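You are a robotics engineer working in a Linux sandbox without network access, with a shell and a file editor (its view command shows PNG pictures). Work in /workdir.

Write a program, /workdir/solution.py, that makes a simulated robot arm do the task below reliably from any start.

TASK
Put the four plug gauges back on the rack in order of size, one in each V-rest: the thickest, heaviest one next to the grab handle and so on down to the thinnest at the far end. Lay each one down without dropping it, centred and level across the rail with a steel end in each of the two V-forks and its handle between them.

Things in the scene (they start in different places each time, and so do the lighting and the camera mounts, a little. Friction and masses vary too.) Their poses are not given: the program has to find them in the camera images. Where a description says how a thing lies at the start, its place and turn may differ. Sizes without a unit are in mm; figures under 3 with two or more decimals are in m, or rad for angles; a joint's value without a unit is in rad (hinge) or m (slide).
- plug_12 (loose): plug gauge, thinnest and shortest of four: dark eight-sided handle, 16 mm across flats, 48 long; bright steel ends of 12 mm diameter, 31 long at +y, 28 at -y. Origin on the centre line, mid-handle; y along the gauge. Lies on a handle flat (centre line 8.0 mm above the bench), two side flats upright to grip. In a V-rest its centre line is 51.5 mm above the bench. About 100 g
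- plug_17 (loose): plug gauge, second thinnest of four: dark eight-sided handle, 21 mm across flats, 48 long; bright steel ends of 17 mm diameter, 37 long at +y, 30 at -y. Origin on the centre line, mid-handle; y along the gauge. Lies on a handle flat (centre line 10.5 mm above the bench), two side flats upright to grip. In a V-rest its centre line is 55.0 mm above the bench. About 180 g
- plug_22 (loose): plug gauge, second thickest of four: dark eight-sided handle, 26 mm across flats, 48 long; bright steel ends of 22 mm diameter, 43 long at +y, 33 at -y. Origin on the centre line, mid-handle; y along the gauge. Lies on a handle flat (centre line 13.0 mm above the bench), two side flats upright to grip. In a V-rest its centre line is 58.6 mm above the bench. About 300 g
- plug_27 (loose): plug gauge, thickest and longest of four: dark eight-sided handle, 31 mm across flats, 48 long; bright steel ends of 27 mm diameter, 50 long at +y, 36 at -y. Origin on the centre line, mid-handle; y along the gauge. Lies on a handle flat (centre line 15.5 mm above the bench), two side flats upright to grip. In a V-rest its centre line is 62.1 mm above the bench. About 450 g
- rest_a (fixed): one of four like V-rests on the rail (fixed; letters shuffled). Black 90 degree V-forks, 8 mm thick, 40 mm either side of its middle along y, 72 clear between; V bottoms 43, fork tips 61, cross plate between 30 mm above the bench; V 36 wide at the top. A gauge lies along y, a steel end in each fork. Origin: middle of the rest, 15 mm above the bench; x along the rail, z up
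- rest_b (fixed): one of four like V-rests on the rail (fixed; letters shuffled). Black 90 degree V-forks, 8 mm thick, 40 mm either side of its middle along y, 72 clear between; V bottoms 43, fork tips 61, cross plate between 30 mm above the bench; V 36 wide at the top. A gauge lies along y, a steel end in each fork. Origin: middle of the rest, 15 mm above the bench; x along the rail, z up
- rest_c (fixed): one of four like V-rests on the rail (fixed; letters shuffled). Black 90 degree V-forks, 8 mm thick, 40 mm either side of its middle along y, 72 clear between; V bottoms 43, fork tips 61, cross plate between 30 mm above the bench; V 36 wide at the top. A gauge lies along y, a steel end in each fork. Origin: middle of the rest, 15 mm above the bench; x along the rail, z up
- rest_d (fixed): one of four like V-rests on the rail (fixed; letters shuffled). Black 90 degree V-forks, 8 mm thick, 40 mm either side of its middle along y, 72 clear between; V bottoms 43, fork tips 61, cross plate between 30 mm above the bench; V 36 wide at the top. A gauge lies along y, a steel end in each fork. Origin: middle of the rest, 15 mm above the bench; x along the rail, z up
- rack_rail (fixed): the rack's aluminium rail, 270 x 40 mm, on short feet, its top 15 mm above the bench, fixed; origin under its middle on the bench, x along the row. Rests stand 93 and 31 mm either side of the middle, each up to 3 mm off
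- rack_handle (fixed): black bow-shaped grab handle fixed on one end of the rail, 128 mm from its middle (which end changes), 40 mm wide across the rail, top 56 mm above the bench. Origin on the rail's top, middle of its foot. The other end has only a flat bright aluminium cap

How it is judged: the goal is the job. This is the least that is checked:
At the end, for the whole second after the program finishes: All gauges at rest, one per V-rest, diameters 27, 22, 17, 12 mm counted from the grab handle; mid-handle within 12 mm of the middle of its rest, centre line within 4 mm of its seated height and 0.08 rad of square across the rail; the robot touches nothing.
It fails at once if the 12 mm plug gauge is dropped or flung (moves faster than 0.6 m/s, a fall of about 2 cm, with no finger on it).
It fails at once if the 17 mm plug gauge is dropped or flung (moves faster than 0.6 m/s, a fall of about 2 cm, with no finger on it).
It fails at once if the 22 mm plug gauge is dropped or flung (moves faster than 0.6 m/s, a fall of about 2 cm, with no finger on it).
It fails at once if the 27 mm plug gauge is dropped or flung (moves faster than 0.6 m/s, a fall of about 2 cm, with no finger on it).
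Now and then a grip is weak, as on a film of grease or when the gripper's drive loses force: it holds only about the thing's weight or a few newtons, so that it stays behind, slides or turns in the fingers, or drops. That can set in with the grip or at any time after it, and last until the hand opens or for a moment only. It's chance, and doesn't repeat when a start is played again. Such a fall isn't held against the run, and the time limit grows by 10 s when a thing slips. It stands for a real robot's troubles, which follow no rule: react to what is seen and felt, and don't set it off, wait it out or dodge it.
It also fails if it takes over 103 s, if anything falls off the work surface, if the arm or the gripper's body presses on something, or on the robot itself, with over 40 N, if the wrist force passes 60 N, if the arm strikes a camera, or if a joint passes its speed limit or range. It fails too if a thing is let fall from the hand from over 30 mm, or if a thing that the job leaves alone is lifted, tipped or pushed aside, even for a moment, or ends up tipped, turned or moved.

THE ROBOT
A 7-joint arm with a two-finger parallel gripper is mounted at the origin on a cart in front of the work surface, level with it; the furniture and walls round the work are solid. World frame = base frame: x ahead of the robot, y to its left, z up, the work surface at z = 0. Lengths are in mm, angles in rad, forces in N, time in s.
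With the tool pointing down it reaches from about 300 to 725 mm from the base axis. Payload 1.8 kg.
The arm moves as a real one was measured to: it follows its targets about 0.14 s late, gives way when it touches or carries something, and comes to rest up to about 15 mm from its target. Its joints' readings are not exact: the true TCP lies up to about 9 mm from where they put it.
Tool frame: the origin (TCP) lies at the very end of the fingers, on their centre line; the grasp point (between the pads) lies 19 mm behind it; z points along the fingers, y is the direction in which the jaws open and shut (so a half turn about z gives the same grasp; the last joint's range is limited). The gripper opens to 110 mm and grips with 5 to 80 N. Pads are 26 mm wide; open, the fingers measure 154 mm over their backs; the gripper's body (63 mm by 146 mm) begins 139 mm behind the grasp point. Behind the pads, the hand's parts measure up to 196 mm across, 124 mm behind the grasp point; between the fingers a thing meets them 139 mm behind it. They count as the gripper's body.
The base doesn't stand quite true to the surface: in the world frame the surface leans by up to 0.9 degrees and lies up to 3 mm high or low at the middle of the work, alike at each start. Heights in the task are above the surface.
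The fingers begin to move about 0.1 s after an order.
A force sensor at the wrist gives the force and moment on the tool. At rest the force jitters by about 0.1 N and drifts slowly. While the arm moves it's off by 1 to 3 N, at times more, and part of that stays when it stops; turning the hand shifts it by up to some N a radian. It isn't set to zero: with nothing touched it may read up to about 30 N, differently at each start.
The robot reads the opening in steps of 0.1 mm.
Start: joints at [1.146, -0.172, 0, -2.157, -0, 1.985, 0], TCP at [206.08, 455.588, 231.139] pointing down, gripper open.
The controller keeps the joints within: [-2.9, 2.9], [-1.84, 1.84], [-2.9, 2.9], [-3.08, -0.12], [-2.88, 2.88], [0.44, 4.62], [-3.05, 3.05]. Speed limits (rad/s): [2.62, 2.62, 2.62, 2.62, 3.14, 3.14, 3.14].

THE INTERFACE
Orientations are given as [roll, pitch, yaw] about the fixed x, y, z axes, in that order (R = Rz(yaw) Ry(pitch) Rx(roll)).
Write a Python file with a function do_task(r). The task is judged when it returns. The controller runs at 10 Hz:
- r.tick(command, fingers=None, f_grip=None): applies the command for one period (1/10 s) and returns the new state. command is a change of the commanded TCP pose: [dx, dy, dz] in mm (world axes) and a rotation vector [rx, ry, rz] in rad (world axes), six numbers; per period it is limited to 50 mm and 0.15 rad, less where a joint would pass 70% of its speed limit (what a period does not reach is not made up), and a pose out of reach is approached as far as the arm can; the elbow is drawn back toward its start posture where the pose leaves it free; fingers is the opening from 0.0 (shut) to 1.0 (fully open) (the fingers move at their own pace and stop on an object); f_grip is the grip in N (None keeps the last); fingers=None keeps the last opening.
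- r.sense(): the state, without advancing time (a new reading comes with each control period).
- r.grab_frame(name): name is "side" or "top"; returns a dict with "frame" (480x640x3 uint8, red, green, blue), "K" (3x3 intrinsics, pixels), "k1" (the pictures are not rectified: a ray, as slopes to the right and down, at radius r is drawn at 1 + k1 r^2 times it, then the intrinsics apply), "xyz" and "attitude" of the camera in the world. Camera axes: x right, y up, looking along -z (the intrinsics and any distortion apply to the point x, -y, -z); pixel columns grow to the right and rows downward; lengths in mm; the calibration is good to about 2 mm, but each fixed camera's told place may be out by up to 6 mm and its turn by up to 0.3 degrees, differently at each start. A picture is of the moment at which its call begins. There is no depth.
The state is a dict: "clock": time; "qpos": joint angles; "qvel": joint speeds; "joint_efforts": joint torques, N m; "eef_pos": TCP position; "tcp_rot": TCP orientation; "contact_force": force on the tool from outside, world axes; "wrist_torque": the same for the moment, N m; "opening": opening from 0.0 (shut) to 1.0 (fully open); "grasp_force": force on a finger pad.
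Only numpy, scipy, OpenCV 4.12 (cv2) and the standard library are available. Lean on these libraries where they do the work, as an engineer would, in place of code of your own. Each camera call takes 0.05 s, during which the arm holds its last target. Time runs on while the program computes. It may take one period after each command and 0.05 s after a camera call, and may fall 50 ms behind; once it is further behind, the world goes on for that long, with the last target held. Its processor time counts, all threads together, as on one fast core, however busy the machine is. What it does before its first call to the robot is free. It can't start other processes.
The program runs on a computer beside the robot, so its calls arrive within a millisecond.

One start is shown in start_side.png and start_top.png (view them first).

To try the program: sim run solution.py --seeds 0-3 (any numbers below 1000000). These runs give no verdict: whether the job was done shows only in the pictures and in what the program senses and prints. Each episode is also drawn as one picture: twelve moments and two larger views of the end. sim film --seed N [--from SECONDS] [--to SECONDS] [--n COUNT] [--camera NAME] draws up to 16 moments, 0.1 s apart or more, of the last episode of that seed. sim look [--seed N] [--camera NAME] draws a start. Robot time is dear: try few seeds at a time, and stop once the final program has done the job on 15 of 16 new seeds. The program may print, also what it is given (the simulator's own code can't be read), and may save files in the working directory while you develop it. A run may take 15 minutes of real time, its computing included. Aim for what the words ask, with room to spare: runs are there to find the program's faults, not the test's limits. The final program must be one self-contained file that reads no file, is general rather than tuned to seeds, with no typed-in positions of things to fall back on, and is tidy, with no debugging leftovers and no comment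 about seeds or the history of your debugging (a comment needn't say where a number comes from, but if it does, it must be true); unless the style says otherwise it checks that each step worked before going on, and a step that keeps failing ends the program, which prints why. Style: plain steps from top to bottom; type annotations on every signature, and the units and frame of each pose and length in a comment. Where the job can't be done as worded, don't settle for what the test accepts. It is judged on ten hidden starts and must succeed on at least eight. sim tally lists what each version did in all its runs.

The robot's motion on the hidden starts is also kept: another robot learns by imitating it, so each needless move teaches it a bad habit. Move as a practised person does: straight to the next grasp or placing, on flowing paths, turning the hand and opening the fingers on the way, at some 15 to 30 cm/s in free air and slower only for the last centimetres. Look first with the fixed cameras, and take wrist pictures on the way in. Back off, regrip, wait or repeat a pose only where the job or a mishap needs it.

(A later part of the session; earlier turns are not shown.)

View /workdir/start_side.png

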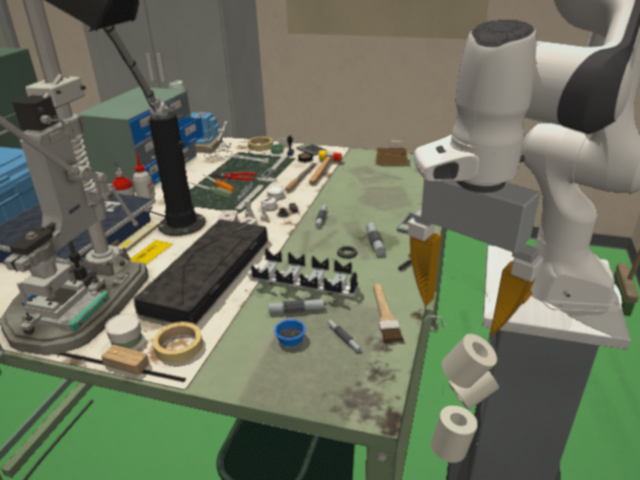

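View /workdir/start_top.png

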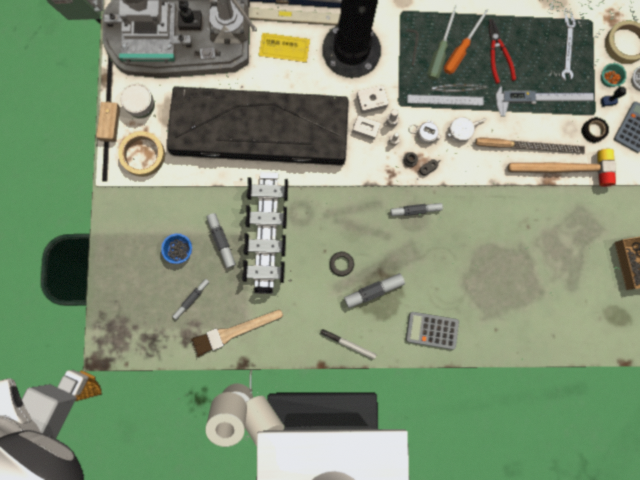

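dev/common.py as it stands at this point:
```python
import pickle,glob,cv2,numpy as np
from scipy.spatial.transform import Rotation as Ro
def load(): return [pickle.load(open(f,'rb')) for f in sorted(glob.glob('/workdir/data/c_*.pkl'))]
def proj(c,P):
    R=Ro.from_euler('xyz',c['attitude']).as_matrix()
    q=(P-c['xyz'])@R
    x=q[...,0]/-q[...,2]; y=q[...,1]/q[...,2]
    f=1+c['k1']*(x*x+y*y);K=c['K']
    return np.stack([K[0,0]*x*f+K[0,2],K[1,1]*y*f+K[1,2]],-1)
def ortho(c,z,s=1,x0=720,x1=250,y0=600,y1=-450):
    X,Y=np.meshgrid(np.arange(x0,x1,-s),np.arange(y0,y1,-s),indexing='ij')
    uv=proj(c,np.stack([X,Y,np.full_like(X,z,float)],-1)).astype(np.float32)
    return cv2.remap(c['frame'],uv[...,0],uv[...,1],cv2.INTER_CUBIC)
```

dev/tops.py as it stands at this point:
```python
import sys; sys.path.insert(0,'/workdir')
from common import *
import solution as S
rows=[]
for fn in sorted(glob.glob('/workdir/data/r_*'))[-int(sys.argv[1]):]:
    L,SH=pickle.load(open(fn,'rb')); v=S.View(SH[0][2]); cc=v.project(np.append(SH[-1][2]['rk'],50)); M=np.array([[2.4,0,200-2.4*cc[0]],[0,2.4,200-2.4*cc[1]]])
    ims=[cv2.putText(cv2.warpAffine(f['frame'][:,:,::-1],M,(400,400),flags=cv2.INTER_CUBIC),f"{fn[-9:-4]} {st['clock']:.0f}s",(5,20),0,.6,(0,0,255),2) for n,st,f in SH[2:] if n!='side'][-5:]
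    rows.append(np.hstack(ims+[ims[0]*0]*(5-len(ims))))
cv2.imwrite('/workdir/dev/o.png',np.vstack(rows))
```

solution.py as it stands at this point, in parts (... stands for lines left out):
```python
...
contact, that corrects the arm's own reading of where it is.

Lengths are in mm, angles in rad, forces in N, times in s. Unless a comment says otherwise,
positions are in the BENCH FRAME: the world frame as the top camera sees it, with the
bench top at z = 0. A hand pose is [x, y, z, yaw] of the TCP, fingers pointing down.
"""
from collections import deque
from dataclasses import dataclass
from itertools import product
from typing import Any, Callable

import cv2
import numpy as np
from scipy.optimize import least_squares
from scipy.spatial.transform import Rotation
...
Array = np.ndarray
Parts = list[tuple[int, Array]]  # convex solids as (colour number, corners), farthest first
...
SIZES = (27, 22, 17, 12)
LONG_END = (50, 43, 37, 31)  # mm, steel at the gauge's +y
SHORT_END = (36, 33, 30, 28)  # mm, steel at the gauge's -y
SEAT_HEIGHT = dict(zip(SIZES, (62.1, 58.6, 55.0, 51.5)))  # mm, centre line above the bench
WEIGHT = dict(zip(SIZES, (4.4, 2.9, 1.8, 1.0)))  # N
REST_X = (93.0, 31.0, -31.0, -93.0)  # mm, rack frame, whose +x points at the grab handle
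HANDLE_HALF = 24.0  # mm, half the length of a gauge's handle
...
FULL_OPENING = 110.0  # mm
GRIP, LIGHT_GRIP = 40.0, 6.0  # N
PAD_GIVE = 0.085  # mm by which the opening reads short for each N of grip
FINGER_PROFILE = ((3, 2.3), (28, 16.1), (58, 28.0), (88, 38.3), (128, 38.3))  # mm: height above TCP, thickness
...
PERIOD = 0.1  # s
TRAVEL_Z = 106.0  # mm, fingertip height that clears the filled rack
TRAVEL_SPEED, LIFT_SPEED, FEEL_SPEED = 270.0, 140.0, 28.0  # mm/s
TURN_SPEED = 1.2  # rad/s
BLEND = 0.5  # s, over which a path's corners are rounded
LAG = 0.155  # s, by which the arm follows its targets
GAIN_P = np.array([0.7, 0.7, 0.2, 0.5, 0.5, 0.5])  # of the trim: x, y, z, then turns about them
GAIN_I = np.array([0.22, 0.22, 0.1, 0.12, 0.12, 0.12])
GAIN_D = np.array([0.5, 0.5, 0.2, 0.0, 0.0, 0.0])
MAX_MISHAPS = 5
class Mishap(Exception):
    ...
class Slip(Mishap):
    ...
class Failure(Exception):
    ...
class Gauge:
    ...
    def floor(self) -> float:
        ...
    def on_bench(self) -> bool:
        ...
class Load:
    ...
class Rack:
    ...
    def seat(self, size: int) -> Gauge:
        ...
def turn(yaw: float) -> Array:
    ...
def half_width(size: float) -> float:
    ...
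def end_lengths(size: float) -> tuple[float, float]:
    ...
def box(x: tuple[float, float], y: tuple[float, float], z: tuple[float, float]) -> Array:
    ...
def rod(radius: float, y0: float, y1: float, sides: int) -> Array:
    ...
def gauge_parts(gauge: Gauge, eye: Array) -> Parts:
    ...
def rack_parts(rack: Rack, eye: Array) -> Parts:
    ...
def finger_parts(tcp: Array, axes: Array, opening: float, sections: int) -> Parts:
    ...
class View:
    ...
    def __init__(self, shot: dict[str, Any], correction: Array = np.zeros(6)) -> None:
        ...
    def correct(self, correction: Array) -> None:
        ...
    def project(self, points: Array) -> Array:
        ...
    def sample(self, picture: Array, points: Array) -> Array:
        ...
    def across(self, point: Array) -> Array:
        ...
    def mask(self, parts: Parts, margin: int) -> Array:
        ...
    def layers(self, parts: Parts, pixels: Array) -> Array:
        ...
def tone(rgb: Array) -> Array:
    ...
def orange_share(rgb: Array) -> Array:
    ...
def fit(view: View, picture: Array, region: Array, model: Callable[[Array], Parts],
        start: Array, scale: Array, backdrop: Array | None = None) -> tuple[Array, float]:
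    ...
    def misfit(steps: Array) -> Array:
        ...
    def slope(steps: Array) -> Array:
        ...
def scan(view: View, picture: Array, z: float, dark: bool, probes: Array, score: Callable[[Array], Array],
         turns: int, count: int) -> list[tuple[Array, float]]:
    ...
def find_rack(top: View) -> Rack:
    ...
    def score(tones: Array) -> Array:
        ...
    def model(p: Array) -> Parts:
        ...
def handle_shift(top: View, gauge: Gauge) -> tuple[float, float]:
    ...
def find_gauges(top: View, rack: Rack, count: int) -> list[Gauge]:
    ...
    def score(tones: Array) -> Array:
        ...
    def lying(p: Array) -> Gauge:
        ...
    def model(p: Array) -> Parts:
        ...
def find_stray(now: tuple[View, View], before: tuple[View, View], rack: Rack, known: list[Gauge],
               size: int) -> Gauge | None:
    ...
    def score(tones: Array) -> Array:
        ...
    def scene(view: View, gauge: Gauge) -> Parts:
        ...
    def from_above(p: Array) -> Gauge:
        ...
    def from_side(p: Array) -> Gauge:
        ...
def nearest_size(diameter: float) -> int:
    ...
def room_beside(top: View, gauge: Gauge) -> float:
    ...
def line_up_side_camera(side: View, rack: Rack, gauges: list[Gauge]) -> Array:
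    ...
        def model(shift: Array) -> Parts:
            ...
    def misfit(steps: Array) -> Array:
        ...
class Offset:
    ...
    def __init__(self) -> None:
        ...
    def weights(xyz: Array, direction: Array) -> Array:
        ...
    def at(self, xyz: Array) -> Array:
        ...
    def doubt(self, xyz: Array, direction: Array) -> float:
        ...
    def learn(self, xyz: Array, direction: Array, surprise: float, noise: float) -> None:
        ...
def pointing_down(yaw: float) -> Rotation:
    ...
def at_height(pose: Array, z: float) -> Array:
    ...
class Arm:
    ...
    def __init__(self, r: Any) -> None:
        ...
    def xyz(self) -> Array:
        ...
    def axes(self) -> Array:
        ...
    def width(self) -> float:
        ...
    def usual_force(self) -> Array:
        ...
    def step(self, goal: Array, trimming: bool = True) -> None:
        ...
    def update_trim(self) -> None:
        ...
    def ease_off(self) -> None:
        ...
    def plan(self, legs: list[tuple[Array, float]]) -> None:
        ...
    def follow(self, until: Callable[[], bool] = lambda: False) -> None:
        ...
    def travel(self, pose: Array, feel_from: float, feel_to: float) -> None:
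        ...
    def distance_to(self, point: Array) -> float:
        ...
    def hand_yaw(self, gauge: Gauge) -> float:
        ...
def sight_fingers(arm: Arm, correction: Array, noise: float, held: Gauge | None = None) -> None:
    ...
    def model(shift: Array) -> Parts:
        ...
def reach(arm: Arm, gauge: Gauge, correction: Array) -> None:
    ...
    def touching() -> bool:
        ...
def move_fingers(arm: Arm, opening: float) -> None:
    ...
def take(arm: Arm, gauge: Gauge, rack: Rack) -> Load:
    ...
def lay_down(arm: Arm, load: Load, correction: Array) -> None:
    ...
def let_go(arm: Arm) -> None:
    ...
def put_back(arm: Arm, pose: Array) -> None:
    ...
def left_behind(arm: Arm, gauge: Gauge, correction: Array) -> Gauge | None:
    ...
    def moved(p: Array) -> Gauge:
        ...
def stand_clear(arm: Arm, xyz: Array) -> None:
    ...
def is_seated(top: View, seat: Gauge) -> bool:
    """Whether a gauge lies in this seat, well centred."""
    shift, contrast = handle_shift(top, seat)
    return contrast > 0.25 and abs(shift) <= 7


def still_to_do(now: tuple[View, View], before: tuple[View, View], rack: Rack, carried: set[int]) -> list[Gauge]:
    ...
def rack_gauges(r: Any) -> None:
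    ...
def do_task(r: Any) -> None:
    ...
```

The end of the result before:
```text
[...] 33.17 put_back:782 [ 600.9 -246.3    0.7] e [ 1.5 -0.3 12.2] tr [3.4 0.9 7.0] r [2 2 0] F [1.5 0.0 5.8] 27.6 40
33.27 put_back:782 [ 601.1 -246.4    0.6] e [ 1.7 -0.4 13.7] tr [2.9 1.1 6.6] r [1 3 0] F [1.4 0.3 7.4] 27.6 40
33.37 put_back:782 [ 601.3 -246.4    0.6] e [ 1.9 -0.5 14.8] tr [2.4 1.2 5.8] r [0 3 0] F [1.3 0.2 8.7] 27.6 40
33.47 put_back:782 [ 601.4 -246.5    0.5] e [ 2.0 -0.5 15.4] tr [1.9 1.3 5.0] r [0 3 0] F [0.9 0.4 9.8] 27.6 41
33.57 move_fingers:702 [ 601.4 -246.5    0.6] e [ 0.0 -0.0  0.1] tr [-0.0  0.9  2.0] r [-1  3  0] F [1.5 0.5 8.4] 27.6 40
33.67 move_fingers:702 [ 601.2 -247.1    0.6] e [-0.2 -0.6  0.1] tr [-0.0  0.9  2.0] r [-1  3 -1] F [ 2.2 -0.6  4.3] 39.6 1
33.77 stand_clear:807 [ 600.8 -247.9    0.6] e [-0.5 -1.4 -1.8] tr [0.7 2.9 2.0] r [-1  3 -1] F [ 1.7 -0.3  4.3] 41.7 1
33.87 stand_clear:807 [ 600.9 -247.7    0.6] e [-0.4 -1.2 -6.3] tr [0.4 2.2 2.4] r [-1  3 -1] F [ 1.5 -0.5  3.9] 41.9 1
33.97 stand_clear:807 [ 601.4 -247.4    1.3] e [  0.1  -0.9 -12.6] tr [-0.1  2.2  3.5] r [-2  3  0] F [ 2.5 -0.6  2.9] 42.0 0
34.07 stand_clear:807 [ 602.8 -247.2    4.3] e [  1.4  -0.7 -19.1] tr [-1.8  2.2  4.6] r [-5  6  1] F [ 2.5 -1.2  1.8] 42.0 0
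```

```bash
cd /workdir; sim run solution.py --seeds 100-107 | grep -v printed
```

```text
seed 100: ran (36.05 s, 0.25 s of it while the program computed)
  peaks (forces smoothed over 0.04 s; joint_speed as a share of its limit): {'wrist_N': 13.67, 'joint_speed': 0.43}
    All four gauges are in their rests.
seed 101: ran (85.96 s, 4.86 s of it while the program computed)
  peaks (forces smoothed over 0.04 s; joint_speed as a share of its limit): {'wrist_N': 10.35, 'joint_speed': 0.46}
    At 4.7 s the gauge slipped out of the fingers.
    Not every gauge lies well in its rest.
    The grip went weak; gripping again.
    Not every gauge lies well in its rest.
    Not every gauge lies well in its rest.
    Not every gauge lies well in its rest.
    Not every gauge lies well in its rest.
    Stopped: too many mishaps.
seed 102: ran (32.37 s, 0.37 s of it while the program computed)
  peaks (forces smoothed over 0.04 s; joint_speed as a share of its limit): {'wrist_N': 10.33, 'joint_speed': 0.26}
    All four gauges are in their rests.
seed 103: ran (33.52 s, 0.42 s of it while the program computed)
  peaks (forces smoothed over 0.04 s; joint_speed as a share of its limit): {'wrist_N': 9.55, 'joint_speed': 0.52}
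    All four gauges are in their rests.
seed 104: ran (32.98 s, 0.38 s of it while the program computed)
  peaks (forces smoothed over 0.04 s; joint_speed as a share of its limit): {'wrist_N': 9.31, 'joint_speed': 0.53}
    All four gauges are in their rests.
seed 105: ran (32.77 s, 0.47 s of it while the program computed)
  peaks (forces smoothed over 0.04 s; joint_speed as a share of its limit): {'wrist_N': 9.82, 'joint_speed': 0.47}
    All four gauges are in their rests.
seed 106: ran (33.13 s, 0.43 s of it while the program computed)
  peaks (forces smoothed over 0.04 s; joint_speed as a share of its limit): {'wrist_N': 10.97, 'joint_speed': 0.47}
    The grip went weak; gripping again.
    All four gauges are in their rests.
seed 107: ran (33.45 s, 0.35 s of it while the program computed)
  peaks (forces smoothed over 0.04 s; joint_speed as a share of its limit): {'wrist_N': 9.92, 'joint_speed': 0.51}
    All four gauges are in their rests.
seed 100 drawn, picture: /workdir/pics/film_43_100.png
seed 101 drawn, picture: /workdir/pics/film_43_101.png
seed 102 drawn, picture: /workdir/pics/film_43_102.png
seed 103 drawn, picture: /workdir/pics/film_43_103.png
seed 104 drawn, picture: /workdir/pics/film_43_104.png
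seed 105 drawn, picture: /workdir/pics/film_43_105.png
seed 106 drawn, picture: /workdir/pics/film_43_106.png
seed 107 drawn, picture: /workdir/pics/film_43_107.png
8 run
```

View /workdir/pics/film_43_101.png

```bash
cd /workdir; sim film --seed 101 --from 30 --to 60 --n 16 --camera top
```

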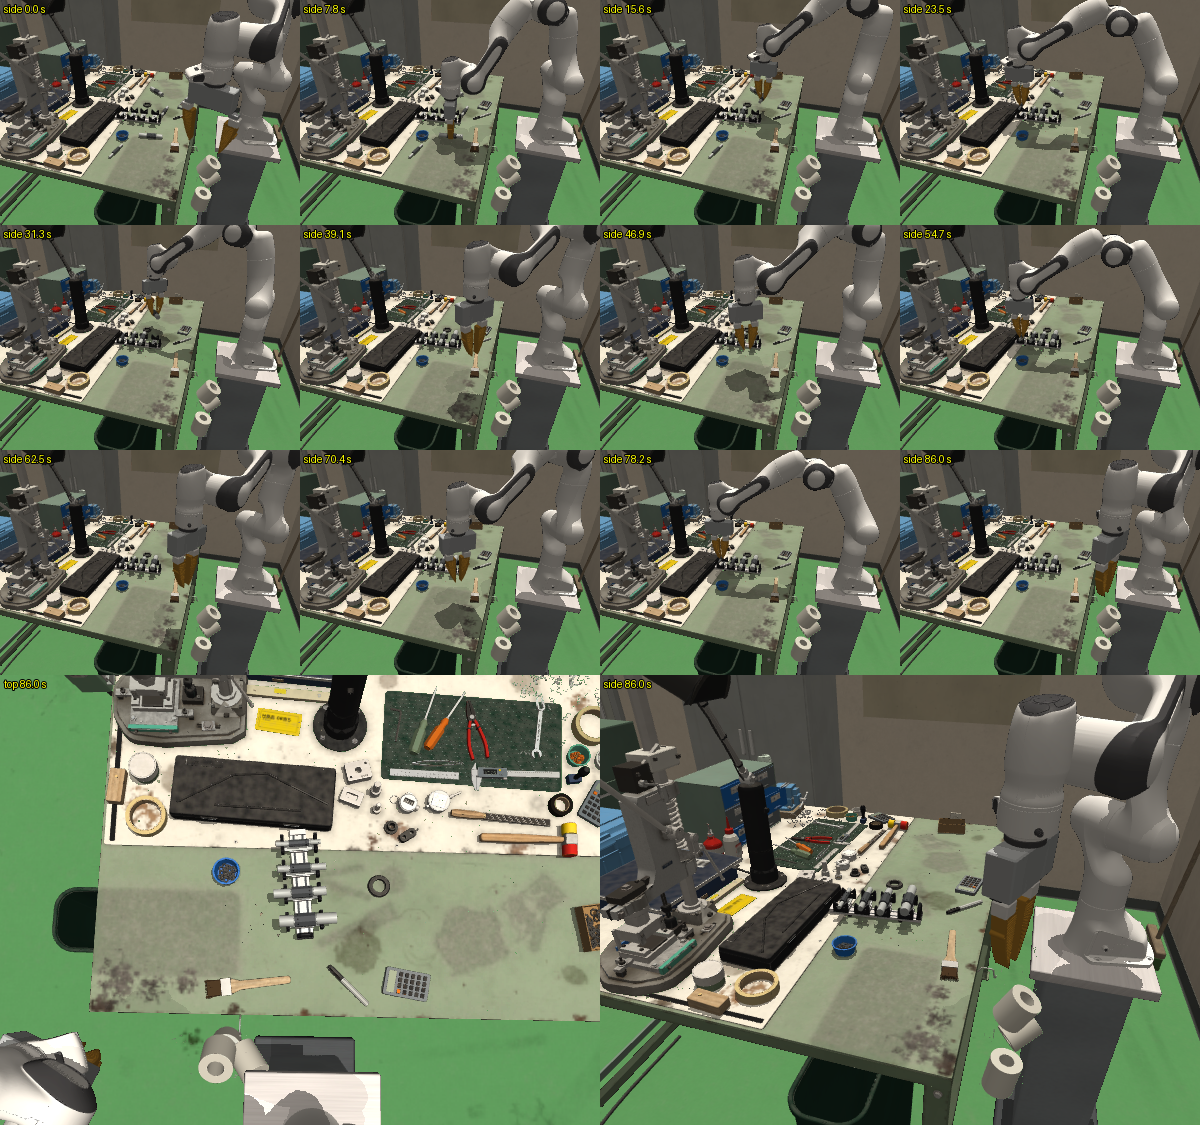

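```text
picture: /workdir/pics/part_1_101.png
```

```bash
cd /workdir; cat > dev/rest.py <<'E'
import sys,os; sys.path.insert(0,'/workdir')
from common import *
import solution as S
np.set_printoptions(suppress=True,precision=1,linewidth=200)
R={}
for fn in sorted(glob.glob('/workdir/data/r_*'))[1:]:
    L,SH=pickle.load(open(fn,'rb'))
    if SH[-2][0]!='top': continue
    top=S.View(SH[0][2]); rack=S.find_rack(top); fin=S.View(SH[-2][2]); true=[]
    if min(S.handle_shift(fin,rack.seat(s))[1] for s in S.SIZES)<.2: continue
    for size in S.SIZES:
        g=rack.seat(size); sh,con=S.handle_shift(fin,g)
        xs=np.arange(-25,25.1,.25); P=np.array([[(x,sh+y,0) for x in xs] for y in range(-8,9,4)])
        l=fin.sample(fin.rgb,P@S.turn(g.yaw).T+g.centre).mean((0,2)); hw=S.half_width(size); ds=np.arange(-6,6.1,.25)
        true.append(ds[np.argmax([((abs(xs-d)-hw)*np.exp(-((abs(xs-d)-hw)/3)**2))@l for d in ds])])
    true=rack.rest_x+true; o=np.argsort(rack.rest_x*np.cos(rack.yaw)); sg=np.sign(np.cos(rack.yaw))
    full=lambda p:S.rack_parts(S.Rack(rack.xy,rack.yaw,p),top.eye)
    forks=lambda p:[(1,c) for k,c in full(p)[:-1] if k==3]
    x0=np.array(S.REST_X); res={'now':rack.rest_x}
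    Lm=top.rgb.mean(-1); reg=top.mask(forks(x0),3)
    for q in(40,55):
        lv=np.percentile(Lm[reg],q); res[f'fork{q}']=S.fit(top,np.minimum(Lm/lv,1),reg,forks,x0,np.ones(4))[0]
    inner=[(1,S.box((-112,112),(-30,30),(30,31))@S.turn(rack.yaw).T+np.append(rack.xy,0))]
    res['inner']=S.fit(top,S.tone(top.rgb),top.mask(inner,0),full,x0,np.ones(4))[0]
    for k,v in res.items(): R.setdefault(k,[]).append(((v-true)*sg)[o])
for k,v in R.items(): v=np.array(v); print(k,len(v),v.mean(0),v.std(0),abs(v).max(0))
E
OMP_NUM_THREADS=1 python3 dev/rest.py
```

```text
now 17 [0.1 0.2 0.3 1.9] [0.6 0.4 0.4 1.4] [1.2 1.  1.  4.2]
fork40 17 [-0.2 -0.7 -0.8 -0.5] [1.3 1.  0.9 2.3] [2.3 2.6 2.4 4.5]
fork55 17 [-0.5 -0.9 -0.9 -1.6] [1.3 0.9 1.  2.3] [3.8 3.1 2.6 5.4]
inner 17 [0.5 0.5 0.6 2.7] [0.5 0.4 0.4 1.6] [1.2 1.2 1.5 6.6]
```

```bash
cd /workdir; python3 - <<'E'
s=open('solution.py').read()
def rep(a,b):
    global s
    assert s.count(a)==1,a
    s=s.replace(a,b)
rep('''well centred."""
    shift, contrast = handle_shift(top, seat)
''','''well centred; the seat may be a few mm out along the rail."""
    along_rail = turn(seat.yaw)[:, 0]
    shift, contrast = max((handle_shift(top, replace(seat, centre=seat.centre + x * along_rail))
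                           for x in (-4, -2, 0, 2, 4)), key=lambda result: result[1])
''')
rep("import dataclass","import dataclass, replace")
open('solution.py','w').write(s)
E
(cat solution.py dev/wrap.py; echo "MAX_MISHAPS=1") > dev/logged.py; sim run dev/logged.py --seeds 101; python3 - <<'E'
import sys; sys.path[:0]=['/workdir','/workdir/dev']
from common import *
import solution as S
from dataclasses import replace
L,SH=pickle.load(open(sorted(glob.glob('/workdir/data/r_*'))[-1],'rb'))
top=S.View(SH[0][2]); rack=S.find_rack(top); print(rack); fin=S.View([f for n,_,f in SH if n=='top'][-1])
for s in S.SIZES:
    g=rack.seat(s); print(s,[tuple(round(float(v),2) for v in S.handle_shift(fin,replace(g,centre=g.centre+x*S.turn(g.yaw)[:,0]))) for x in(-6,-4,-2,0,2,4,6)])
o=[]
for v in(top,fin):
    cc=v.project(np.append(rack.xy,50)); M=np.array([[6,0,300-6*cc[0]],[0,6,430-6*cc[1]]]); im=cv2.warpAffine(v.rgb.astype(np.uint8)[:,:,::-1],M,(600,860),flags=cv2.INTER_CUBIC)
    P=S.rack_parts(rack,v.eye) if v is top else [p for s in S.SIZES for p in S.gauge_parts(rack.seat(s),v.eye)]
    for _,q in P: cv2.polylines(im,[cv2.convexHull(np.rint(v.project(q)@M[:,:2].T+M[:,2]).astype(np.int32))],True,(0,0,255))
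    o.append(im)
cv2.imwrite('/workdir/dev/o.png',np.hstack(o))
E
```

View /workdir/dev/o.png

```text
seed 101: ran (33.99 s, 0.74 s of it while the program computed)
  peaks (forces smoothed over 0.04 s; joint_speed as a share of its limit): {'wrist_N': 10.51, 'joint_speed': 0.45}
  printed:
    All four gauges are in their rests.
    surprises -0.7 -1.7 4.8 -3.0 z-1.4 -1.4 0.7 z-1.9 0.3 -0.9 z0.4 -1.1 0.9 z-1.8 -1.1 -0.9 z-1.4 0.6 1.2 z-0.1 -1.5 -2.0 z-1.3 -0.0 0.1 z0.8
    FINAL [(2.0, 0.73), (1.0, 0.71), (1.0, 0.68), (-2.5, 0.27)]
    /workdir/data/r_1799217769.95.pkl
seed 101 drawn, picture: /workdir/pics/film_44_101.png
1 run
Rack(xy=array([597.70881174,  36.53619549]), yaw=np.float64(3.2306658702662987), rest_x=array([ 94.11561983,  27.78685809, -30.96381509, -96.19607448]))
27 [(2.0, 0.66), (2.0, 0.68), (2.0, 0.7), (2.0, 0.73), (2.0, 0.74), (2.0, 0.74), (2.0, 0.74)]
22 [(1.0, 0.51), (1.0, 0.64), (0.5, 0.68), (1.0, 0.71), (1.0, 0.74), (1.0, 0.76), (0.5, 0.74)]
17 [(0.0, 0.12), (0.5, 0.52), (1.0, 0.65), (1.0, 0.68), (0.5, 0.72), (0.5, 0.74), (0.0, 0.68)]
12 [(21.5, -0.4), (21.0, -0.4), (-2.5, -0.34), (-2.5, 0.28), (-3.0, 0.61), (-3.0, 0.72), (-3.0, 0.7)]
```

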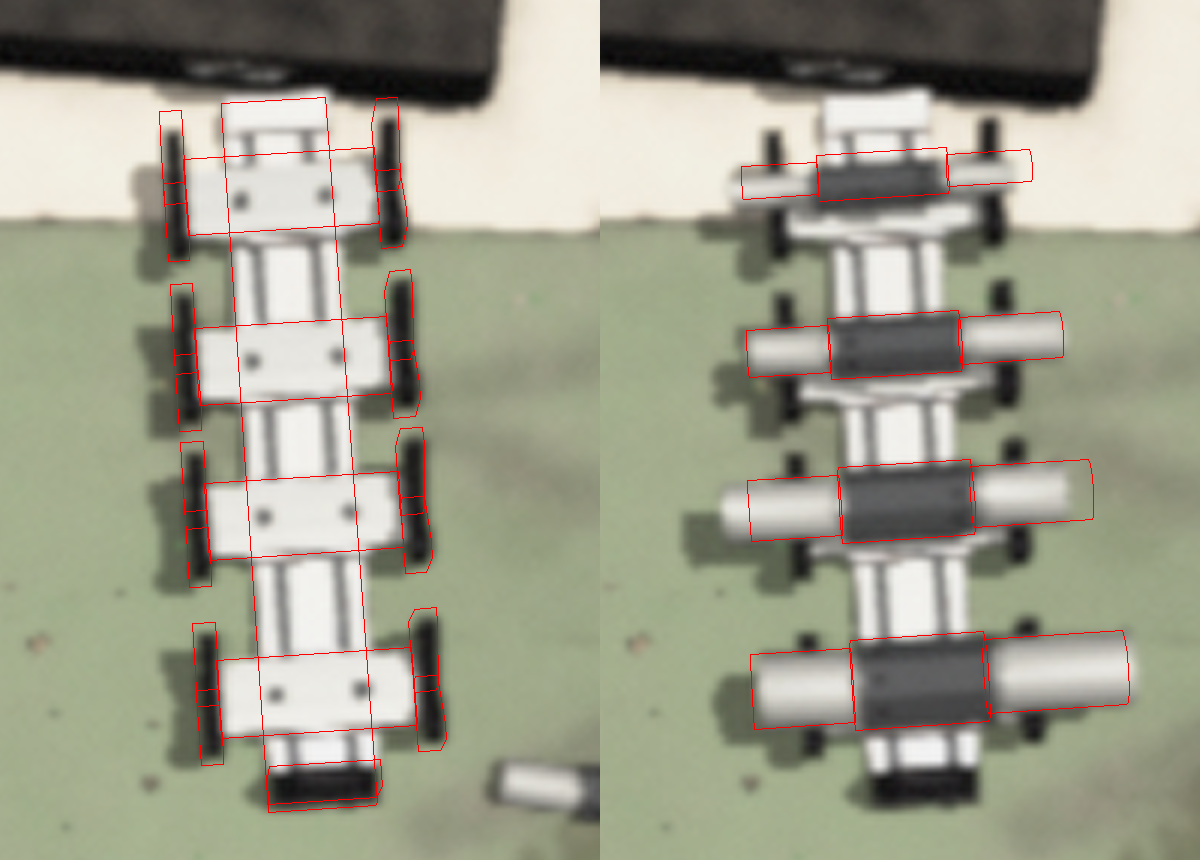

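```bash
cd /workdir; sim run solution.py --seeds 200-207 | grep -v -E "printed|drawn"
```

```text
seed 200: ran (33.77 s, 0.47 s of it while the program computed)
  peaks (forces smoothed over 0.04 s; joint_speed as a share of its limit): {'wrist_N': 10.22, 'joint_speed': 0.33}
    The grip went weak; gripping again.
    All four gauges are in their rests.
seed 201: ran (33.32 s, 0.72 s of it while the program computed)
  peaks (forces smoothed over 0.04 s; joint_speed as a share of its limit): {'wrist_N': 10.58, 'joint_speed': 0.27}
    All four gauges are in their rests.
seed 202: ran (34.23 s, 0.42 s of it while the program computed)
  peaks (forces smoothed over 0.04 s; joint_speed as a share of its limit): {'wrist_N': 10.58, 'joint_speed': 0.52}
    All four gauges are in their rests.
seed 203: ran (34.92 s, 0.42 s of it while the program computed)
  peaks (forces smoothed over 0.04 s; joint_speed as a share of its limit): {'wrist_N': 10.67, 'joint_speed': 0.52}
    Not every gauge lies well in its rest.
    All four gauges are in their rests.
seed 204: ran (34.13 s, 0.73 s of it while the program computed)
  peaks (forces smoothed over 0.04 s; joint_speed as a share of its limit): {'wrist_N': 10.01, 'joint_speed': 0.52}
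    All four gauges are in their rests.
seed 205: ran (32.93 s, 0.33 s of it while the program computed)
  peaks (forces smoothed over 0.04 s; joint_speed as a share of its limit): {'wrist_N': 10.49, 'joint_speed': 0.38}
    All four gauges are in their rests.
seed 206: ran (33.63 s, 0.53 s of it while the program computed)
  peaks (forces smoothed over 0.04 s; joint_speed as a share of its limit): {'wrist_N': 10.35, 'joint_speed': 0.33}
    All four gauges are in their rests.
seed 207: ran (34.18 s, 0.47 s of it while the program computed)
  peaks (forces smoothed over 0.04 s; joint_speed as a share of its limit): {'wrist_N': 11.46, 'joint_speed': 0.46}
    All four gauges are in their rests.
8 run
```

```bash
cd /workdir; sim film --seed 203 --from 31 --to 34 --n 4 --camera top; python3 - <<'E'
import cv2,glob,numpy as np
ims=[cv2.imread(glob.glob(f'/workdir/pics/film_*_{s}.png')[-1])[780:1040,150:450] for s in range(200,208)]
ims=[cv2.resize(i,None,fx=1.65,fy=1.65,interpolation=cv2.INTER_CUBIC) for i in ims]
cv2.imwrite('/workdir/dev/o.png',np.vstack([np.hstack(ims[:4]),np.hstack(ims[4:])]))
E
cp $(ls -t pics/part_*_203.png | head -1) dev/s.png
```

View /workdir/dev/s.png

View /workdir/dev/o.png

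```text
picture: /workdir/pics/part_2_203.png
```

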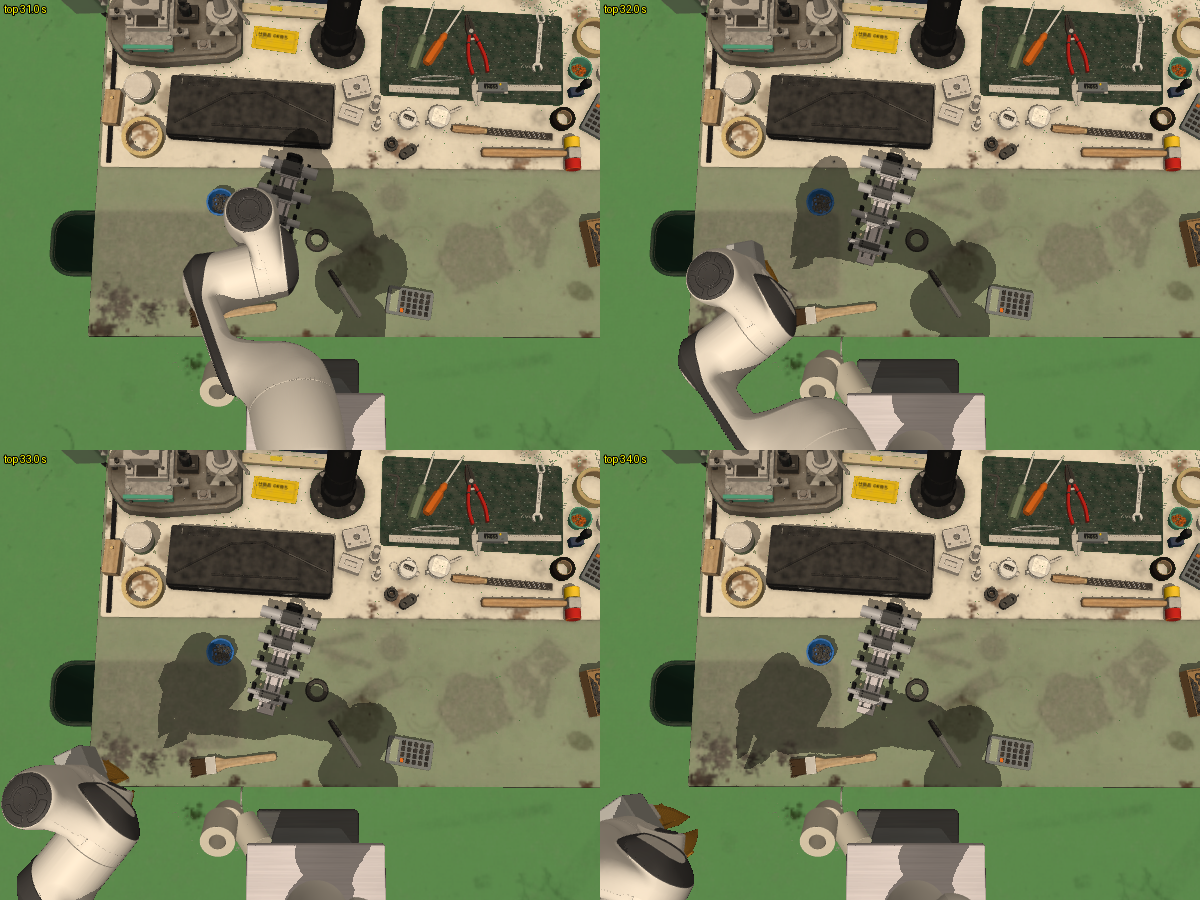

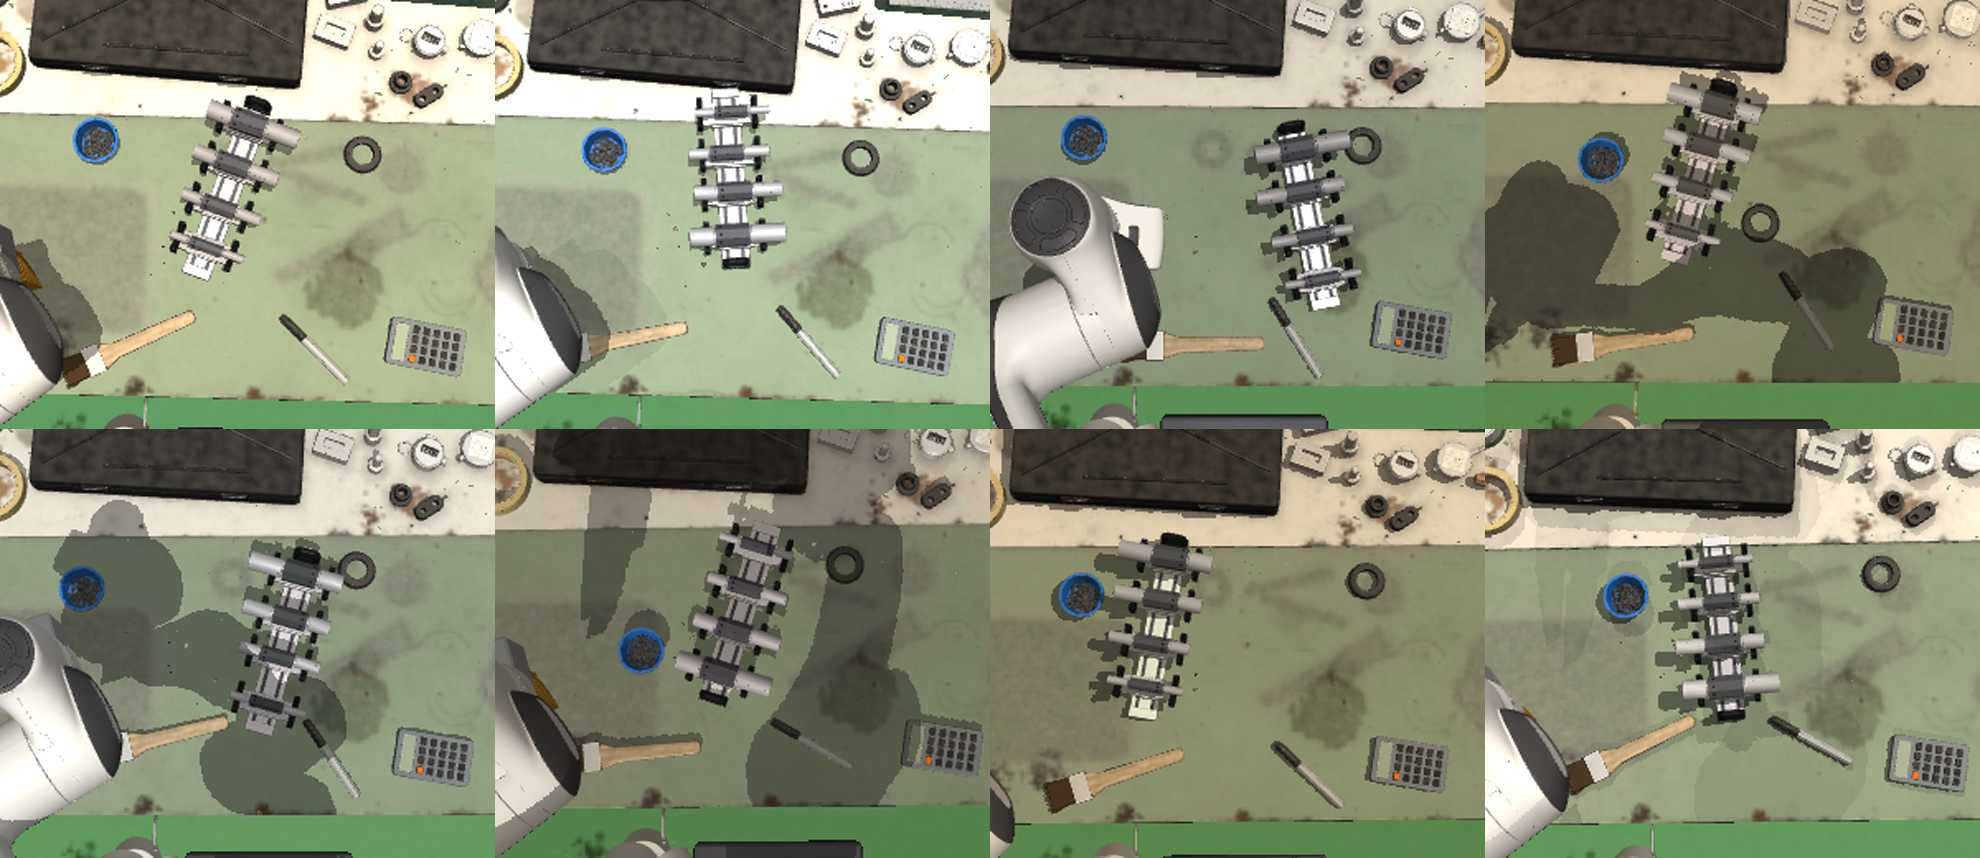

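```bash
cd /workdir && md5sum solution.py && sim run solution.py --seeds 208-215 2>&1 | tail -80
```

```text
dc9e37988b949349df5864a8c7c96759  solution.py
seed 208: ran (32.28 s, 0.48 s of it while the program computed)
  peaks (forces smoothed over 0.04 s; joint_speed as a share of its limit): {'wrist_N': 9.9, 'joint_speed': 0.5}
  printed:
    All four gauges are in their rests.
seed 209: ran (34.07 s, 0.37 s of it while the program computed)
  peaks (forces smoothed over 0.04 s; joint_speed as a share of its limit): {'wrist_N': 10.96, 'joint_speed': 0.53}
  printed:
    All four gauges are in their rests.
seed 210: ran (32.32 s, 0.42 s of it while the program computed)
  peaks (forces smoothed over 0.04 s; joint_speed as a share of its limit): {'wrist_N': 7.97, 'joint_speed': 0.44}
  printed:
    The grip went weak; gripping again.
    All four gauges are in their rests.
seed 211: ran (33.24 s, 0.44 s of it while the program computed)
  peaks (forces smoothed over 0.04 s; joint_speed as a share of its limit): {'wrist_N': 11.87, 'joint_speed': 0.3}
  printed:
    All four gauges are in their rests.
seed 212: ran (34.0 s, 0.4 s of it while the program computed)
  peaks (forces smoothed over 0.04 s; joint_speed as a share of its limit): {'wrist_N': 9.26, 'joint_speed': 0.5}
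  printed:
    All four gauges are in their rests.
seed 213: ran (33.02 s, 0.42 s of it while the program computed)
  peaks (forces smoothed over 0.04 s; joint_speed as a share of its limit): {'wrist_N': 10.93, 'joint_speed': 0.43}
  printed:
    The grip went weak; gripping again.
    All four gauges are in their rests.
seed 214: ran (32.75 s, 0.45 s of it while the program computed)
  peaks (forces smoothed over 0.04 s; joint_speed as a share of its limit): {'wrist_N': 9.91, 'joint_speed': 0.41}
  printed:
    All four gauges are in their rests.
seed 215: ran (33.86 s, 0.46 s of it while the program computed)
  peaks (forces smoothed over 0.04 s; joint_speed as a share of its limit): {'wrist_N': 11.25, 'joint_speed': 0.5}
  printed:
    All four gauges are in their rests.
seed 208 drawn, picture: /workdir/pics/film_60_208.png
seed 209 drawn, picture: /workdir/pics/film_60_209.png
seed 210 drawn, picture: /workdir/pics/film_60_210.png
seed 211 drawn, picture: /workdir/pics/film_60_211.png
seed 212 drawn, picture: /workdir/pics/film_60_212.png
seed 213 drawn, picture: /workdir/pics/film_60_213.png
seed 214 drawn, picture: /workdir/pics/film_60_214.png
seed 215 drawn, picture: /workdir/pics/film_60_215.png
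8 run
```

```bash
cd /workdir && python3 -c "
import cv2,numpy as np
ims=[cv2.imread(f'pics/film_60_{s}.png') for s in range(208,216)]
print(ims[0].shape)
t=[cv2.resize(i[780:1040,150:450],None,fx=1.5,fy=1.5,interpolation=cv2.INTER_CUBIC) for i in ims]
cv2.imwrite('dev/ends.png',np.vstack([np.hstack(t[:4]),np.hstack(t[4:])]))
"; sim tally | tail -40
```

View /workdir/dev/ends.png

```text
(1125, 1200, 3)
version 1, dev/cap.py: 2 runs, on seeds 0-1; peak wrist force 0 N, highest fall 0 mm, largest shift of a thing to be left alone 0 mm
version 2, dev/cap.py: 10 runs, on seeds 2-11; peak wrist force 0 N, highest fall 0 mm, largest shift of a thing to be left alone 0 mm
version 3, dev/exp1.py: 1 runs, on seeds 3; peak wrist force 13 N, highest fall 0 mm, largest shift of a thing to be left alone 0 mm
version 4, dev/logged.py: 1 runs, on seeds 0; peak wrist force 9 N, highest fall 0 mm, largest shift of a thing to be left alone 0 mm
version 5, dev/logged.py: 4 runs, on seeds 0-3; peak wrist force 16 N, highest fall 0 mm, largest shift of a thing to be left alone 0 mm
version 6, dev/logged.py: 8 runs, on seeds 4-11; peak wrist force 10 N, highest fall 0 mm, largest shift of a thing to be left alone 0 mm
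version 7, dev/faulty.py: 5 runs, on seeds 12-16; peak wrist force 14 N, highest fall 40 mm, largest shift of a thing to be left alone 0 mm
version 8, dev/faulty.py: 3 runs, on seeds 13,15-16; peak wrist force 15 N, highest fall 36 mm, largest shift of a thing to be left alone 0 mm
version 9, dev/faulty.py: 1 runs, on seeds 16; peak wrist force 10 N, highest fall 20 mm, largest shift of a thing to be left alone 0 mm
version 10, solution.py: 8 runs, on seeds 100-107; peak wrist force 14 N, highest fall 0 mm, largest shift of a thing to be left alone 0 mm
version 11, dev/logged.py: 1 runs, on seeds 101; peak wrist force 10 N, highest fall 0 mm, largest shift of a thing to be left alone 0 mm
version 12, solution.py as it stands: 16 runs, on seeds 200-215; peak wrist force 12 N, highest fall 0 mm, largest shift of a thing to be left alone 0 mm
```

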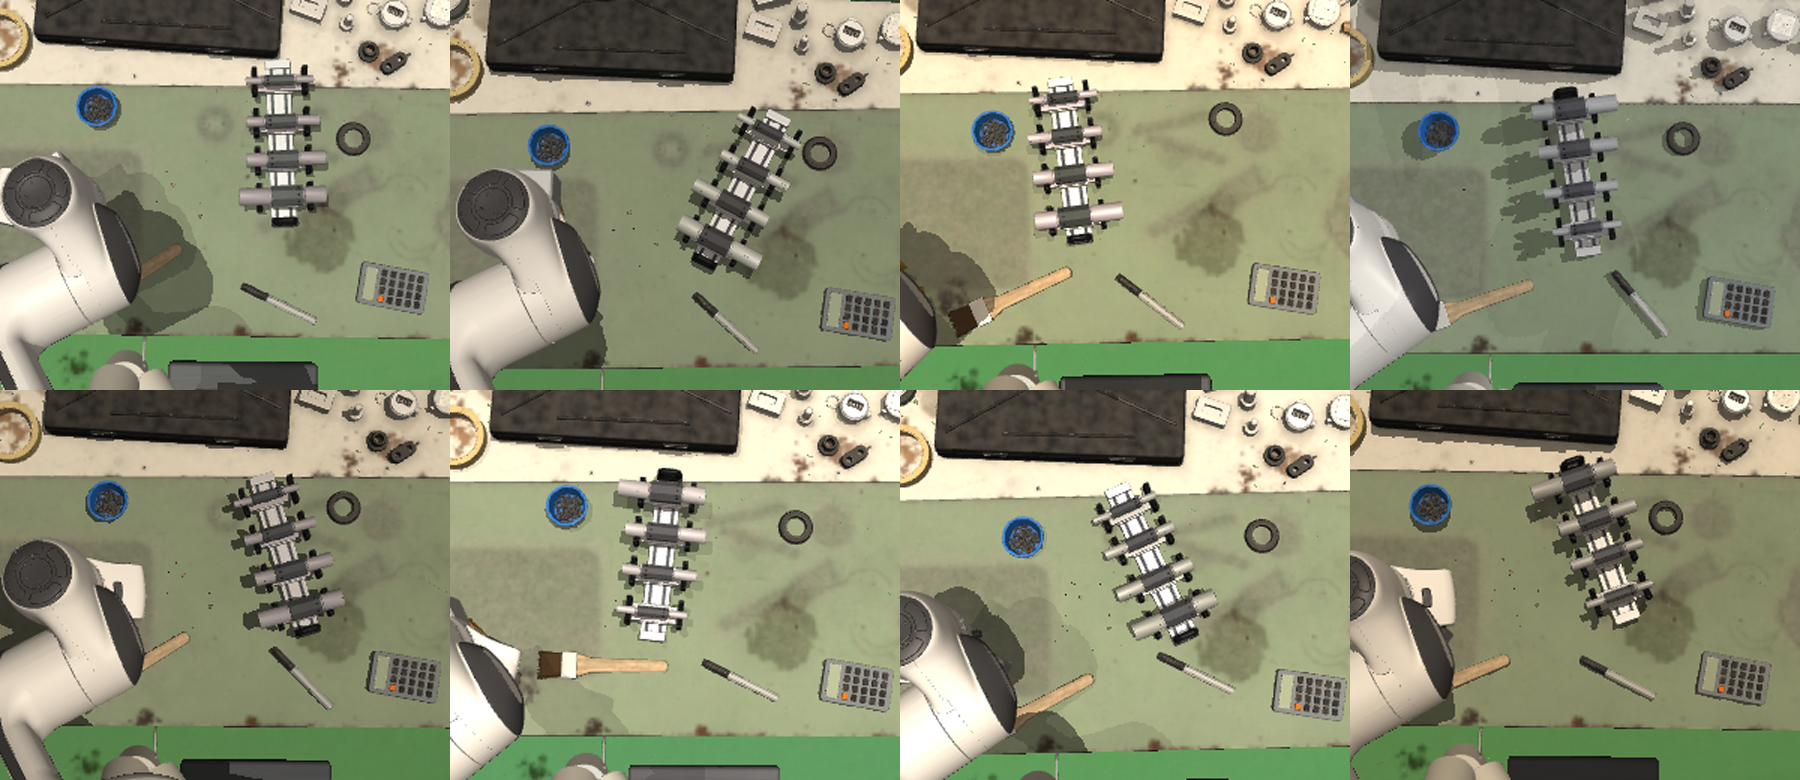

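```bash
cd /workdir && md5sum solution.py && wc -l solution.py && grep -nE "^(import|from) |print\(|open\(|imwrite|imread|np\.(save|load)|[Ss]eed|TODO|debug" solution.py; python3 - <<'E'
import ast
t=ast.parse(open('solution.py').read())
print([f.name for f in ast.walk(t) if isinstance(f,ast.FunctionDef) and (f.returns is None or any(a.annotation is None and a.arg not in('self','cls') for a in f.args.args+f.args.kwonlyargs))])
E
```

```text
dc9e37988b949349df5864a8c7c96759  solution.py
890 solution.py
11:from collections import deque
12:from dataclasses import dataclass, replace
13:from itertools import product
14:from typing import Any, Callable
16:import cv2
17:import numpy as np
18:from scipy.optimize import least_squares
19:from scipy.spatial.transform import Rotation
729:        print("The grip went weak; gripping again.")
866:            print("Not every gauge lies well in its rest.")
868:            print(f"At {arm.state['clock']:.1f} s {mishap}.")
888:        print("All four gauges are in their rests.")
890:        print(f"Stopped: {reason}.")
[]
```

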